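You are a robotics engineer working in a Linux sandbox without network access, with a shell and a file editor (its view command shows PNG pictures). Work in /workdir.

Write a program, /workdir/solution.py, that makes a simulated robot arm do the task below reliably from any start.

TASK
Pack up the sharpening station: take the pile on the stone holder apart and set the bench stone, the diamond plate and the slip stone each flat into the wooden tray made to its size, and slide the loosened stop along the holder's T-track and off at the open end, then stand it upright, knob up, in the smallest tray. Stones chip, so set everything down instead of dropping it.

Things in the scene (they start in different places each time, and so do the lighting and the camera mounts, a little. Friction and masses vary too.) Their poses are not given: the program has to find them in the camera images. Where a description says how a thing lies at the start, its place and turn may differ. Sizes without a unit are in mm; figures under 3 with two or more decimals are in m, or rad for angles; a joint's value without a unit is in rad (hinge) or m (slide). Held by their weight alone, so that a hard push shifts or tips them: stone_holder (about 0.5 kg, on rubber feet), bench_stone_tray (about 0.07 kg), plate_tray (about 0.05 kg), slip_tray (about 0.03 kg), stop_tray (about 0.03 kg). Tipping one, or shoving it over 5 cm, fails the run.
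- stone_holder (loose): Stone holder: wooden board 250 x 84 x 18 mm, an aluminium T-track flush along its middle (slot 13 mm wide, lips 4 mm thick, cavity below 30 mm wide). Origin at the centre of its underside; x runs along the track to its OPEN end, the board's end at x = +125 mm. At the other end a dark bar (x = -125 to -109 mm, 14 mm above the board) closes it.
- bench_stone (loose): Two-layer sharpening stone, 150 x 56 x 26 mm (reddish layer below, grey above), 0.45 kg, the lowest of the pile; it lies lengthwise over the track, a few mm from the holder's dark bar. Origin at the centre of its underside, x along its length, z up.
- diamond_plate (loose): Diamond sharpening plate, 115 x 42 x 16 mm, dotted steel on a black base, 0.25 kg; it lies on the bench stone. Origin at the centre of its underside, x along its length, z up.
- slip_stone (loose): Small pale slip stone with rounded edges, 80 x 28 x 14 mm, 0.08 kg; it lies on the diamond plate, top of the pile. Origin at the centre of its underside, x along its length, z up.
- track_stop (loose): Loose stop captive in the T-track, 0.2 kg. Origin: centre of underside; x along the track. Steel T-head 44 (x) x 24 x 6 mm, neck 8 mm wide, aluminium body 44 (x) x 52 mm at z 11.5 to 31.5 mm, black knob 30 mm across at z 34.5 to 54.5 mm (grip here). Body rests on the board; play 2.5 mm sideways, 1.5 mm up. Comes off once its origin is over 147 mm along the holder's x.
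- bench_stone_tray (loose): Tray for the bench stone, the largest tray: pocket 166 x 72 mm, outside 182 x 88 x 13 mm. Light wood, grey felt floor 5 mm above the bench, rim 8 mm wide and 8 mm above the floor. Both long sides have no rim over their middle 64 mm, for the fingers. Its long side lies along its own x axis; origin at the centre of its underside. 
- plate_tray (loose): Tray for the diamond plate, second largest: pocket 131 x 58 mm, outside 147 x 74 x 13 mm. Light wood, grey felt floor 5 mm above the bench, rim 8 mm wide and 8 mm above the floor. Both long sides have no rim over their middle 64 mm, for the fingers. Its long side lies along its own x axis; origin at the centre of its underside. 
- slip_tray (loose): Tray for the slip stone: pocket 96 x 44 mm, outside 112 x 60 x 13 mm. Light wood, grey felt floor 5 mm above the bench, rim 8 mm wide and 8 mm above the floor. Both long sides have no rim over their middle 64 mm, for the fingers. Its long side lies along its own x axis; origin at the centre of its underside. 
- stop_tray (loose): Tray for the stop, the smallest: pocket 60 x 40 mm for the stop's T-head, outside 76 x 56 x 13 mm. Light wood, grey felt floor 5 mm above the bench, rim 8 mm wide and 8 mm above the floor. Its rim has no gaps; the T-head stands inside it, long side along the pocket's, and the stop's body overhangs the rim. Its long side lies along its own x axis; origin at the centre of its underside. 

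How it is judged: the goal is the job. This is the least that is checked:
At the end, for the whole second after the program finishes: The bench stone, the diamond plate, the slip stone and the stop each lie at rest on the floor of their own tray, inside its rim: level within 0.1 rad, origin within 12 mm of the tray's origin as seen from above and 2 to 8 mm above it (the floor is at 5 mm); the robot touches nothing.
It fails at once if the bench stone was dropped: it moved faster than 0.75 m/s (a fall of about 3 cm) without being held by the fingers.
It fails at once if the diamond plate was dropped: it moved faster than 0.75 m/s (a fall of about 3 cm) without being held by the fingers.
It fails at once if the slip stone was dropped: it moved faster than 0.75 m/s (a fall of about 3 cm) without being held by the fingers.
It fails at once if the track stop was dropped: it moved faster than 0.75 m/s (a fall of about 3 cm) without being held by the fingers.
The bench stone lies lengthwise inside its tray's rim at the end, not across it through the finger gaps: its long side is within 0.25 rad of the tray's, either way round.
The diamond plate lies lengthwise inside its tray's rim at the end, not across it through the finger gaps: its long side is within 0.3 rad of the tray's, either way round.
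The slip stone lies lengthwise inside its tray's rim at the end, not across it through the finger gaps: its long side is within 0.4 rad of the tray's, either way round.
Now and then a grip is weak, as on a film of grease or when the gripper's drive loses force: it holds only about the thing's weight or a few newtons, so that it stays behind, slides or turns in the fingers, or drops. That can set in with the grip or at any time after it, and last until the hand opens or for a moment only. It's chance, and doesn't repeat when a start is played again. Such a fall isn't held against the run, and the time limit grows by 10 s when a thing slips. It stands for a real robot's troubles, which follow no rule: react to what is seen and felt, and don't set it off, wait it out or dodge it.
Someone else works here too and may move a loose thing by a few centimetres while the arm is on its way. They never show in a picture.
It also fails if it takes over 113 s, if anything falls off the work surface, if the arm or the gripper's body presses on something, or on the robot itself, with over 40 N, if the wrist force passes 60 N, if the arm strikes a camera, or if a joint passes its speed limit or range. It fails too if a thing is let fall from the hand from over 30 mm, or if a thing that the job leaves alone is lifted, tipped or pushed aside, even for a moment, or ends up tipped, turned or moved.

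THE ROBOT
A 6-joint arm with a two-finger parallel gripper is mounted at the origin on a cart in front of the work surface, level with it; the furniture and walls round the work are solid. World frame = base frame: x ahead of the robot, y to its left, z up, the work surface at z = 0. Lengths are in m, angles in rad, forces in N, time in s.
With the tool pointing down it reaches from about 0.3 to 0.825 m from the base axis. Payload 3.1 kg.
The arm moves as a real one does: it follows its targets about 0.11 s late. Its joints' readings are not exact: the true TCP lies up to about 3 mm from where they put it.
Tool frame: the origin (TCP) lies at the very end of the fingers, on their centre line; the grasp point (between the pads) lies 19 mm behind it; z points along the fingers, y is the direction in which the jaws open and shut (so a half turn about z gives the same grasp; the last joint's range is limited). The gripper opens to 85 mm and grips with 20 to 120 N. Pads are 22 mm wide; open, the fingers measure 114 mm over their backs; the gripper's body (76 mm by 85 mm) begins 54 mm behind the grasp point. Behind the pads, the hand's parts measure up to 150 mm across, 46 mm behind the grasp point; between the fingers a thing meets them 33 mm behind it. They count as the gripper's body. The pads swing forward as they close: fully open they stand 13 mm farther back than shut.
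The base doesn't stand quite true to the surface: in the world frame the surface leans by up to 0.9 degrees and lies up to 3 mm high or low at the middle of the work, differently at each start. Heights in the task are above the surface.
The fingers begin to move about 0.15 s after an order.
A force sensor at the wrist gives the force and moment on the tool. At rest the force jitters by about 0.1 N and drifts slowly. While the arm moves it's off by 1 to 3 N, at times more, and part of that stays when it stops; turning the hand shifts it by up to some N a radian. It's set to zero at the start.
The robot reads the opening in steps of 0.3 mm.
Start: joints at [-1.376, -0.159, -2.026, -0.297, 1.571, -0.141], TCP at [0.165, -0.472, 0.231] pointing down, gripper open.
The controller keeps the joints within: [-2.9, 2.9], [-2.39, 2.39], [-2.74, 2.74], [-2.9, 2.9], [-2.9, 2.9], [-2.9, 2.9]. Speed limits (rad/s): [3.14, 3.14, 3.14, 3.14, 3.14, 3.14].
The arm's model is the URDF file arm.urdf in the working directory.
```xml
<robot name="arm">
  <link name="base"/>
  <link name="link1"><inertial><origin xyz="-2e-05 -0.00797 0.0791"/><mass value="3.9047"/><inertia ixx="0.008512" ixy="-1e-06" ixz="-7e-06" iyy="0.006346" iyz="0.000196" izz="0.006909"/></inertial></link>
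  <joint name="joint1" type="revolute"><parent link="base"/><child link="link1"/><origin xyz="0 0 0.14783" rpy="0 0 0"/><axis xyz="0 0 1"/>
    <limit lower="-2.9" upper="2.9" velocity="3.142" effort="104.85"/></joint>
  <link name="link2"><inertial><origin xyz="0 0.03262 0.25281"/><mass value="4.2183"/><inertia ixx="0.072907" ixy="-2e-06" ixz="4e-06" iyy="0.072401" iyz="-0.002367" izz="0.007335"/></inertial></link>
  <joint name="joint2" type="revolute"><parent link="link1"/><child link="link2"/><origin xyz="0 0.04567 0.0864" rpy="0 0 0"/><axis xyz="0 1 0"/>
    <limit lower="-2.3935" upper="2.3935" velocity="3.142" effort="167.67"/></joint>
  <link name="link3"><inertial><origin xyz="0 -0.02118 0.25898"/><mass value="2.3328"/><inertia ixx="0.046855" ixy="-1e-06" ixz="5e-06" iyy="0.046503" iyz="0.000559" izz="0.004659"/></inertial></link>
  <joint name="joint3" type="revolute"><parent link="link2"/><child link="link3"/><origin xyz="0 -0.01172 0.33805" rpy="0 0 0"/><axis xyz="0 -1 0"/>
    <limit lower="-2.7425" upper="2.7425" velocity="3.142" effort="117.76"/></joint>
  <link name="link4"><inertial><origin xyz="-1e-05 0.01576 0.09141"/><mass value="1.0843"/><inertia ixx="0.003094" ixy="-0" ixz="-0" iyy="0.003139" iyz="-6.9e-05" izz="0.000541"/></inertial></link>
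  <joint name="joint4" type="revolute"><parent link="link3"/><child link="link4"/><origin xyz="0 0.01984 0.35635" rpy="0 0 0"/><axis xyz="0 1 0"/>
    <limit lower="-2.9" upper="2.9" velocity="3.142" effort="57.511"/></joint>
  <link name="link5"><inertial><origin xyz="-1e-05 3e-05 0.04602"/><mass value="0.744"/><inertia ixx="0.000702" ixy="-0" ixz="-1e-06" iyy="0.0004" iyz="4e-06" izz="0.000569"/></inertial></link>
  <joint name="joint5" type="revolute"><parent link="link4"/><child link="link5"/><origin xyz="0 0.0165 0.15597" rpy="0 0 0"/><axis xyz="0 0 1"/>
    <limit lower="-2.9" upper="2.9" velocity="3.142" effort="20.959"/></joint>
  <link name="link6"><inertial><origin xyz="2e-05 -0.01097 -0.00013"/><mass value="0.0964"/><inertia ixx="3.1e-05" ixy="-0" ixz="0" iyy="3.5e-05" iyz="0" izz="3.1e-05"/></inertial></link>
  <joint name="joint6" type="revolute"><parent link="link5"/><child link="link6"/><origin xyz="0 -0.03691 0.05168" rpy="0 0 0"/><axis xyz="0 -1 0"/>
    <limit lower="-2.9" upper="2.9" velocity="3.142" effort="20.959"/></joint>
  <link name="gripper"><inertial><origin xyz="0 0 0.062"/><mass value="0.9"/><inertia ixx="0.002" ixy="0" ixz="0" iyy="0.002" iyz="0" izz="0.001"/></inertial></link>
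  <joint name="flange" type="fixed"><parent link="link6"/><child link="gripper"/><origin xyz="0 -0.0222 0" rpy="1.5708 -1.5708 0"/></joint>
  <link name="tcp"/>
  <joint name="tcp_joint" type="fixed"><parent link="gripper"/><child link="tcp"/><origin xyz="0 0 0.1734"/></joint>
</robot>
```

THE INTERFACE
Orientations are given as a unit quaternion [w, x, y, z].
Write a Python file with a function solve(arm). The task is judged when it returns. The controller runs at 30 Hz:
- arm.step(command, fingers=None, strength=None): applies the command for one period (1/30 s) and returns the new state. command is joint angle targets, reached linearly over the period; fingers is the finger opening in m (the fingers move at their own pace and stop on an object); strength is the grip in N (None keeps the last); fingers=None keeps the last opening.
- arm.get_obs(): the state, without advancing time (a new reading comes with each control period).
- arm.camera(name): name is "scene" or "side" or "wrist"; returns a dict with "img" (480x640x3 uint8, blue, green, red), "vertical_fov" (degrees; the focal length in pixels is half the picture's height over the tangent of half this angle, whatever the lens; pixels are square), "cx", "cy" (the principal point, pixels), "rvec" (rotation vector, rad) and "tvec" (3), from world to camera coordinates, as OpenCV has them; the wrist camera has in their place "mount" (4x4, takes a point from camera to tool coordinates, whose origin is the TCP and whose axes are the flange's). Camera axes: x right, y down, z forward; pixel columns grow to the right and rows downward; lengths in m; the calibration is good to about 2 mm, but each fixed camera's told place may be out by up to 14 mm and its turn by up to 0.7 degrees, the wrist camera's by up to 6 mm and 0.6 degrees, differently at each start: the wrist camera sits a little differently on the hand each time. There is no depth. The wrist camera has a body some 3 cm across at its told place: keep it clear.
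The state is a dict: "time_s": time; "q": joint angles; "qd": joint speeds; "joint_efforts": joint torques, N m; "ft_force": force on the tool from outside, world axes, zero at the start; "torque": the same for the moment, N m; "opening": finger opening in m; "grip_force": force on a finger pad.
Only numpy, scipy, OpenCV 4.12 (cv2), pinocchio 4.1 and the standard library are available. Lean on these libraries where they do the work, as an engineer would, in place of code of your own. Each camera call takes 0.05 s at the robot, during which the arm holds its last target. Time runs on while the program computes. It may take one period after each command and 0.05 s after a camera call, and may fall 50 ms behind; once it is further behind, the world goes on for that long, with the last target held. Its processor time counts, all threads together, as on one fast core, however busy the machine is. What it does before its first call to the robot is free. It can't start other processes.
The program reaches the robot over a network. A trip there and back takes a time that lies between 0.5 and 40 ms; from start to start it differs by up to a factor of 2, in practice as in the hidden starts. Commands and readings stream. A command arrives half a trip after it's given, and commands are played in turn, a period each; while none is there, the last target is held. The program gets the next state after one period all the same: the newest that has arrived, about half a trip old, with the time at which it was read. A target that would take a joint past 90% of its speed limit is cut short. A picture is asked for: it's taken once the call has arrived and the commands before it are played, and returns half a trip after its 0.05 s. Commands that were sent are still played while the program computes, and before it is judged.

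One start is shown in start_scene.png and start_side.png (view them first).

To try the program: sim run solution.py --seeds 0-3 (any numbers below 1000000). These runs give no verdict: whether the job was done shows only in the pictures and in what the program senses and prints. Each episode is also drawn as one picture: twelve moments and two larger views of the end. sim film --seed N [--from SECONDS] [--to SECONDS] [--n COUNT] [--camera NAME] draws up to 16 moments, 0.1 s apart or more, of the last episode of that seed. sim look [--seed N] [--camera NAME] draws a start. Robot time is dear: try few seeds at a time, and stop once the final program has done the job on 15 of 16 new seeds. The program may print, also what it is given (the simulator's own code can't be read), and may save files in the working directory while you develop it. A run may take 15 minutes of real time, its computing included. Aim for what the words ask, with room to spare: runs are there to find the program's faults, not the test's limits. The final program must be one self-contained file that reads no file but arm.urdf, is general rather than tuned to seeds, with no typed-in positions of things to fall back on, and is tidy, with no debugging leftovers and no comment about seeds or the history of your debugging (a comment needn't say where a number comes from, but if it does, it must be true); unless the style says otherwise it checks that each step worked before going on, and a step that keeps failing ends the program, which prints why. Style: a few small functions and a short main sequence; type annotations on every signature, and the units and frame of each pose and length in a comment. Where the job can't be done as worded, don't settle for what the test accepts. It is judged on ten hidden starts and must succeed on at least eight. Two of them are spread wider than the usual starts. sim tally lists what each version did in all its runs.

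View /workdir/start_scene.png

View /workdir/start_side.png

```bash
cd /workdir; ls -la; sim --help; sim run --help; sim look --help; sim film --help; nproc; python3 -V
```

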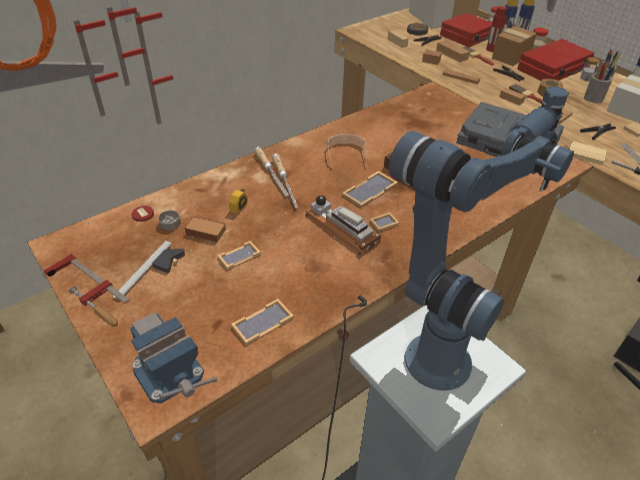

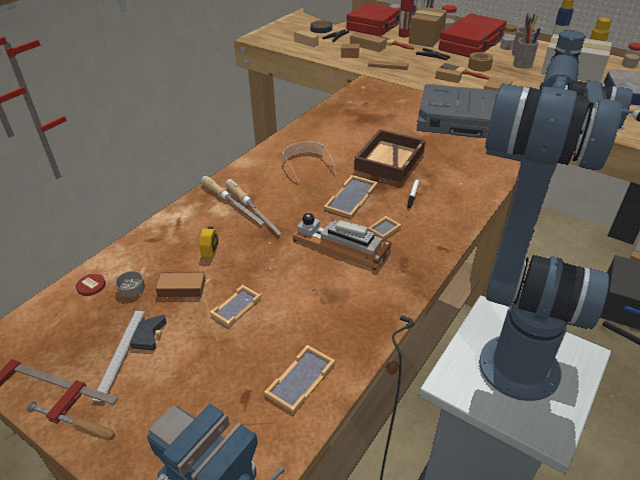

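```text
total 896
drwxr-xr-x  3 agent agent   4096 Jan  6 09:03 .
drwxr-xr-x 23 root  root    4096 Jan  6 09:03 ..
-rw-r--r--  1 agent agent   3044 Jan  1  1970 arm.urdf
drwxr-xr-x  2 agent agent   4096 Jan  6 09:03 pics
-rw-r--r--  1 agent agent 399587 Jan  1  1970 start_scene.png
-rw-r--r--  1 agent agent 499246 Jan  1  1970 start_side.png
usage: sim [-h] {run,look,film,tally} ...

positional arguments:
  {run,look,film,tally}

options:
  -h, --help            show this help message and exit
usage: sim run [-h] [--seeds SEEDS] [--film] program

positional arguments:
  program

options:
  -h, --help     show this help message and exit
  --seeds SEEDS
  --film
usage: sim look [-h] [--seed SEED] [--camera CAMERA]

options:
  -h, --help       show this help message and exit
  --seed SEED
  --camera CAMERA
usage: sim film [-h] [--seed SEED] [--from START] [--to STOP] [--n N]
                [--camera CAMERA]

options:
  -h, --help       show this help message and exit
  --seed SEED
  --from START
  --to STOP
  --n N
  --camera CAMERA
4
Python 3.13.15
```

```bash
cd /workdir; for s in 1 2 3 4 5 6; do sim look --seed $s; done; sim look --seed 1 --camera wrist; ls pics; sim tally
```

```text
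picture: /workdir/pics/look_1.png
picture: /workdir/pics/look_2.png
picture: /workdir/pics/look_3.png
picture: /workdir/pics/look_4.png
picture: /workdir/pics/look_5.png
picture: /workdir/pics/look_6.png
picture: /workdir/pics/look_7.png
look_1.png
look_2.png
look_3.png
look_4.png
look_5.png
look_6.png
look_7.png
no runs yet
```

```bash
cd /workdir; python3 -c "
import cv2,numpy as np
I=[cv2.imread(f'pics/look_{i}.png') for i in range(1,8)]
print([i.shape for i in I])
I=[cv2.resize(i,(640,480)) for i in I]
cv2.imwrite('/tmp/m.png',np.vstack([np.hstack(I[0:3]),np.hstack(I[3:6])]))"
```

View /tmp/m.png

View /workdir/pics/look_7.png

```text
[(480, 640, 3), (480, 640, 3), (480, 640, 3), (480, 640, 3), (480, 640, 3), (480, 640, 3), (480, 640, 3)]
```

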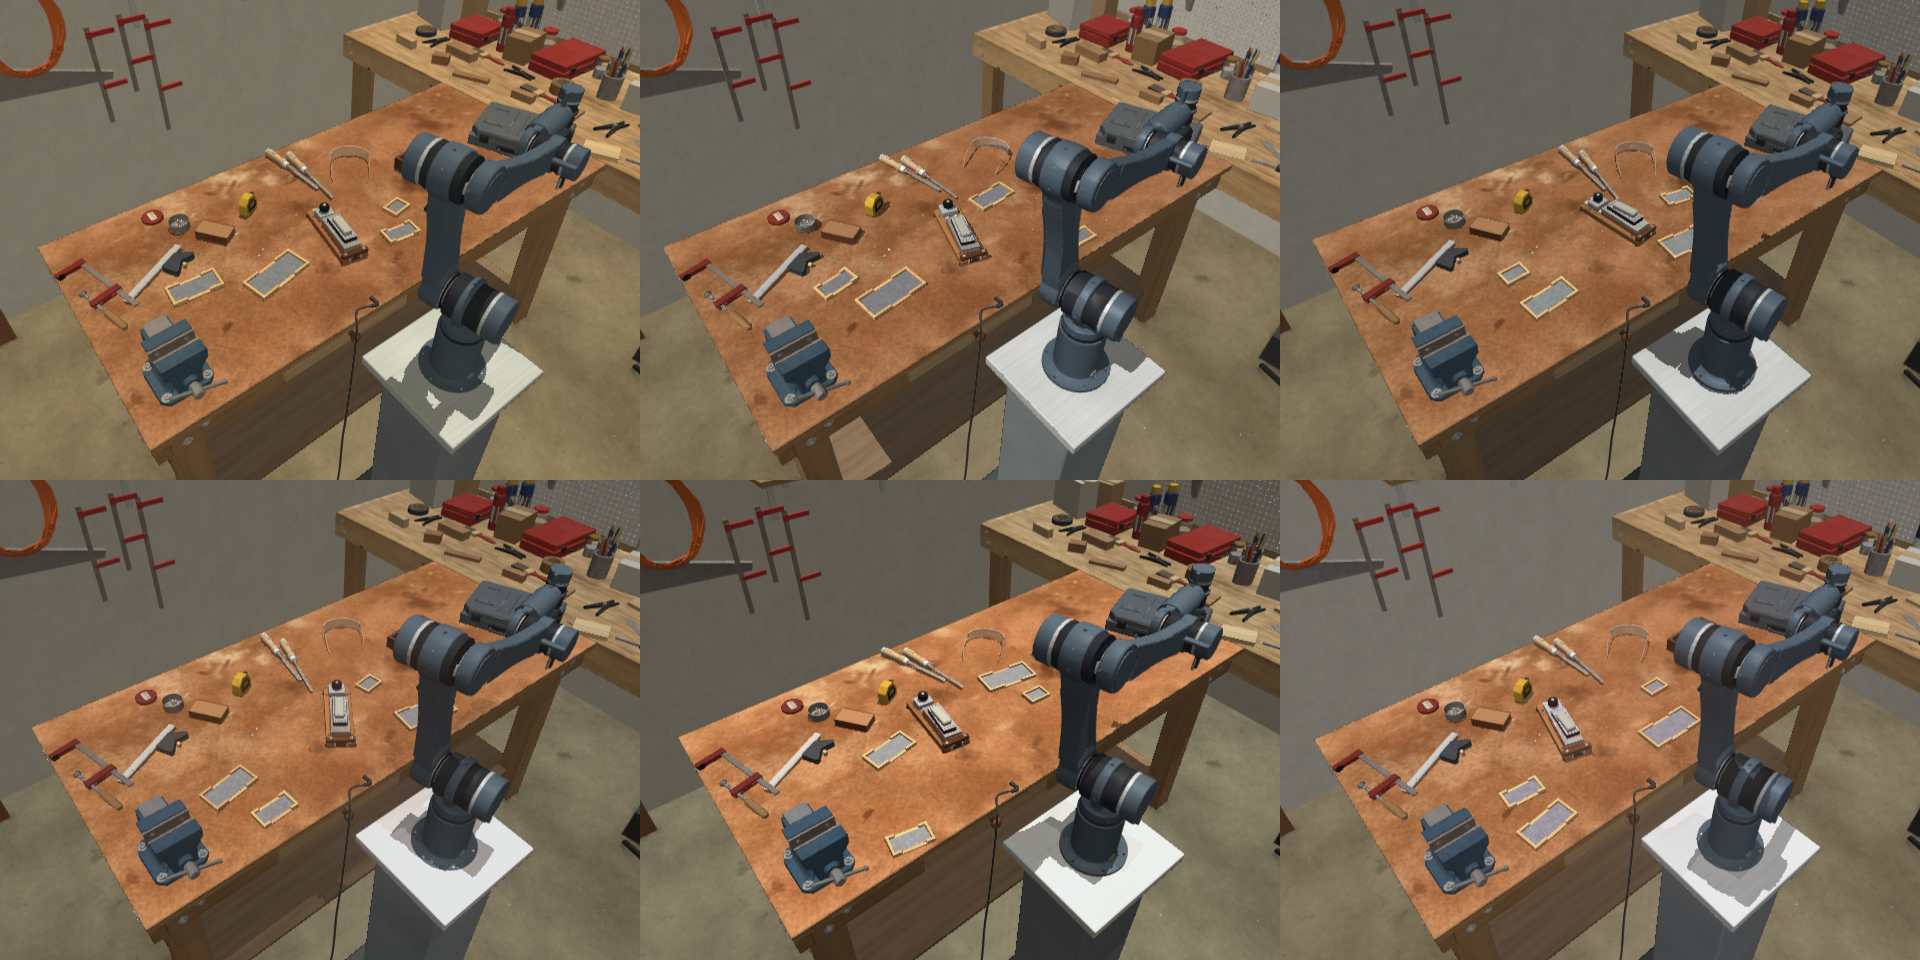

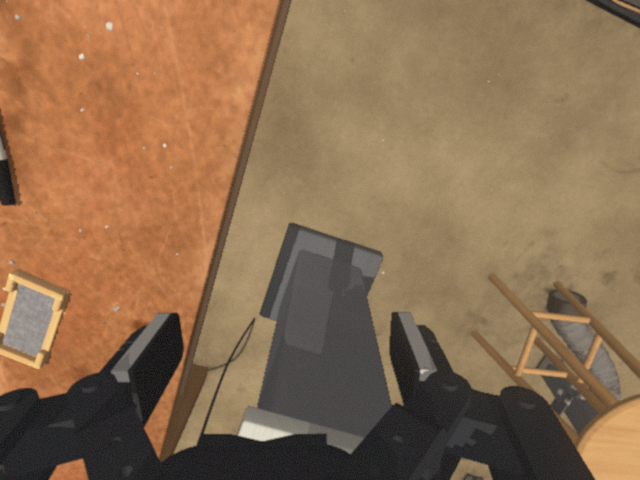

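```bash
cd /workdir; mkdir -p dev data; cat > dev/p0.py <<'E'
import numpy as np, pinocchio as pin, pickle, time
def solve(arm):
    np.set_printoptions(precision=4,suppress=True)
    m=pin.buildModelFromUrdf('arm.urdf'); d=m.createData()
    o=arm.get_obs(); print(o)
    pin.framesForwardKinematics(m,d,np.array(o['q'])); print(d.oMf[m.getFrameId('tcp')])
    for n in ['scene','side','wrist']:
        c=arm.camera(n); print(n,{k:v for k,v in c.items() if k!='img'})
    for i in range(3): print(arm.step(o['q']))
E
sim run dev/p0.py --seeds 1
```

```text
seed 1: ran (1.69 s)
  peaks (forces smoothed over 0.04 s; joint_speed as a share of its limit): {'wrist_N': 0.17, 'joint_speed': 0.01}
  printed:
    {'time_s': 0.0, 'q': array([-1.3789, -0.1585, -2.0264, -0.2891,  1.5719, -0.141 ]), 'qd': array([-0.0006, -0.0004,  0.0001,  0.    ,  0.0011,  0.001 ]), 'joint_efforts': array([  0.1897, -23.6595,  27.6075,  -4.5882,   0.0174,   0.0042]), 'ft_force': array([0., 0., 0.]), 'torque': array([0.0078, 0.0052, 0.0029]), 'grip_force': 0.0, 'opening': 0.0855}
      R =
        0.326773    -0.945103 -0.000428313
       -0.945071    -0.326765   0.00811556
     -0.00780999  -0.00224716    -0.999967
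      p =  0.163311 -0.470636  0.229537
    
    scene {'vertical_fov': 47.418807386221715, 'cx': 321.4163258035496, 'cy': 232.11840739280757, 'rvec': array([ 1.1476, -2.3197,  1.0218]), 'tvec': array([0.3242, 0.318 , 1.3201])}
    side {'vertical_fov': 47.21638697991538, 'cx': 320.1334912600425, 'cy': 249.73294451264002, 'rvec': array([ 0.7529, -2.5678,  1.1648]), 'tvec': array([0.3871, 0.2342, 1.1682])}
    wrist {'vertical_fov': 66.97631336218284, 'cx': 319.7601436260836, 'cy': 234.22894719609855, 'mount': array([[ 0.0002, -0.947 , -0.3212,  0.0835],
           [ 1.    ,  0.0002, -0.0002,  0.0098],
           [ 0.0002, -0.3212,  0.947 , -0.1428],
           [ 0.    ,  0.    ,  0.    ,  1.    ]])}
    {'time_s': 0.2833, 'q': array([-1.3789, -0.1586, -2.0263, -0.2891,  1.5719, -0.141 ]), 'qd': array([-0.0013,  0.0001, -0.0003,  0.0005,  0.0008,  0.0008]), 'joint_efforts': array([  0.1761, -23.6805,  27.6138,  -4.5858,   0.0132,   0.0011]), 'ft_force': array([ 0.0413, -0.0132,  0.0032]), 'torque': array([-0.0032,  0.0008, -0.0018]), 'grip_force': 0.0, 'opening': 0.0855}
    {'time_s': 0.3167, 'q': array([-1.3789, -0.1586, -2.0262, -0.2891,  1.5719, -0.141 ]), 'qd': array([ 0.    ,  0.0001, -0.0006, -0.0022, -0.    , -0.0002]), 'joint_efforts': array([ -0.4594, -23.6664,  27.6023,  -4.2845,   0.031 ,  -0.0036]), 'ft_force': array([-0.0496,  0.0164,  0.0393]), 'torque': array([ 0.0018,  0.0054, -0.0176]), 'grip_force': 0.0, 'opening': 0.0855}
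    {'time_s': 0.35, 'q': array([-1.3789, -0.1586, -2.0263, -0.2891,  1.5719, -0.141 ]), 'qd': array([-0.0001, -0.0002,  0.0003,  0.0003, -0.0004, -0.0006]), 'joint_efforts': array([ -2.8922, -23.5576,  27.431 ,  -3.0973,   0.0895,  -0.0005]), 'ft_force': array([-0.0608,  0.1368,  0.1406]), 'torque': array([0.0012, 0.0009, 0.0078]), 'grip_force': 0.0, 'opening': 0.0855}
seed 1 drawn, picture: /workdir/pics/film_1_1.png
1 run
```

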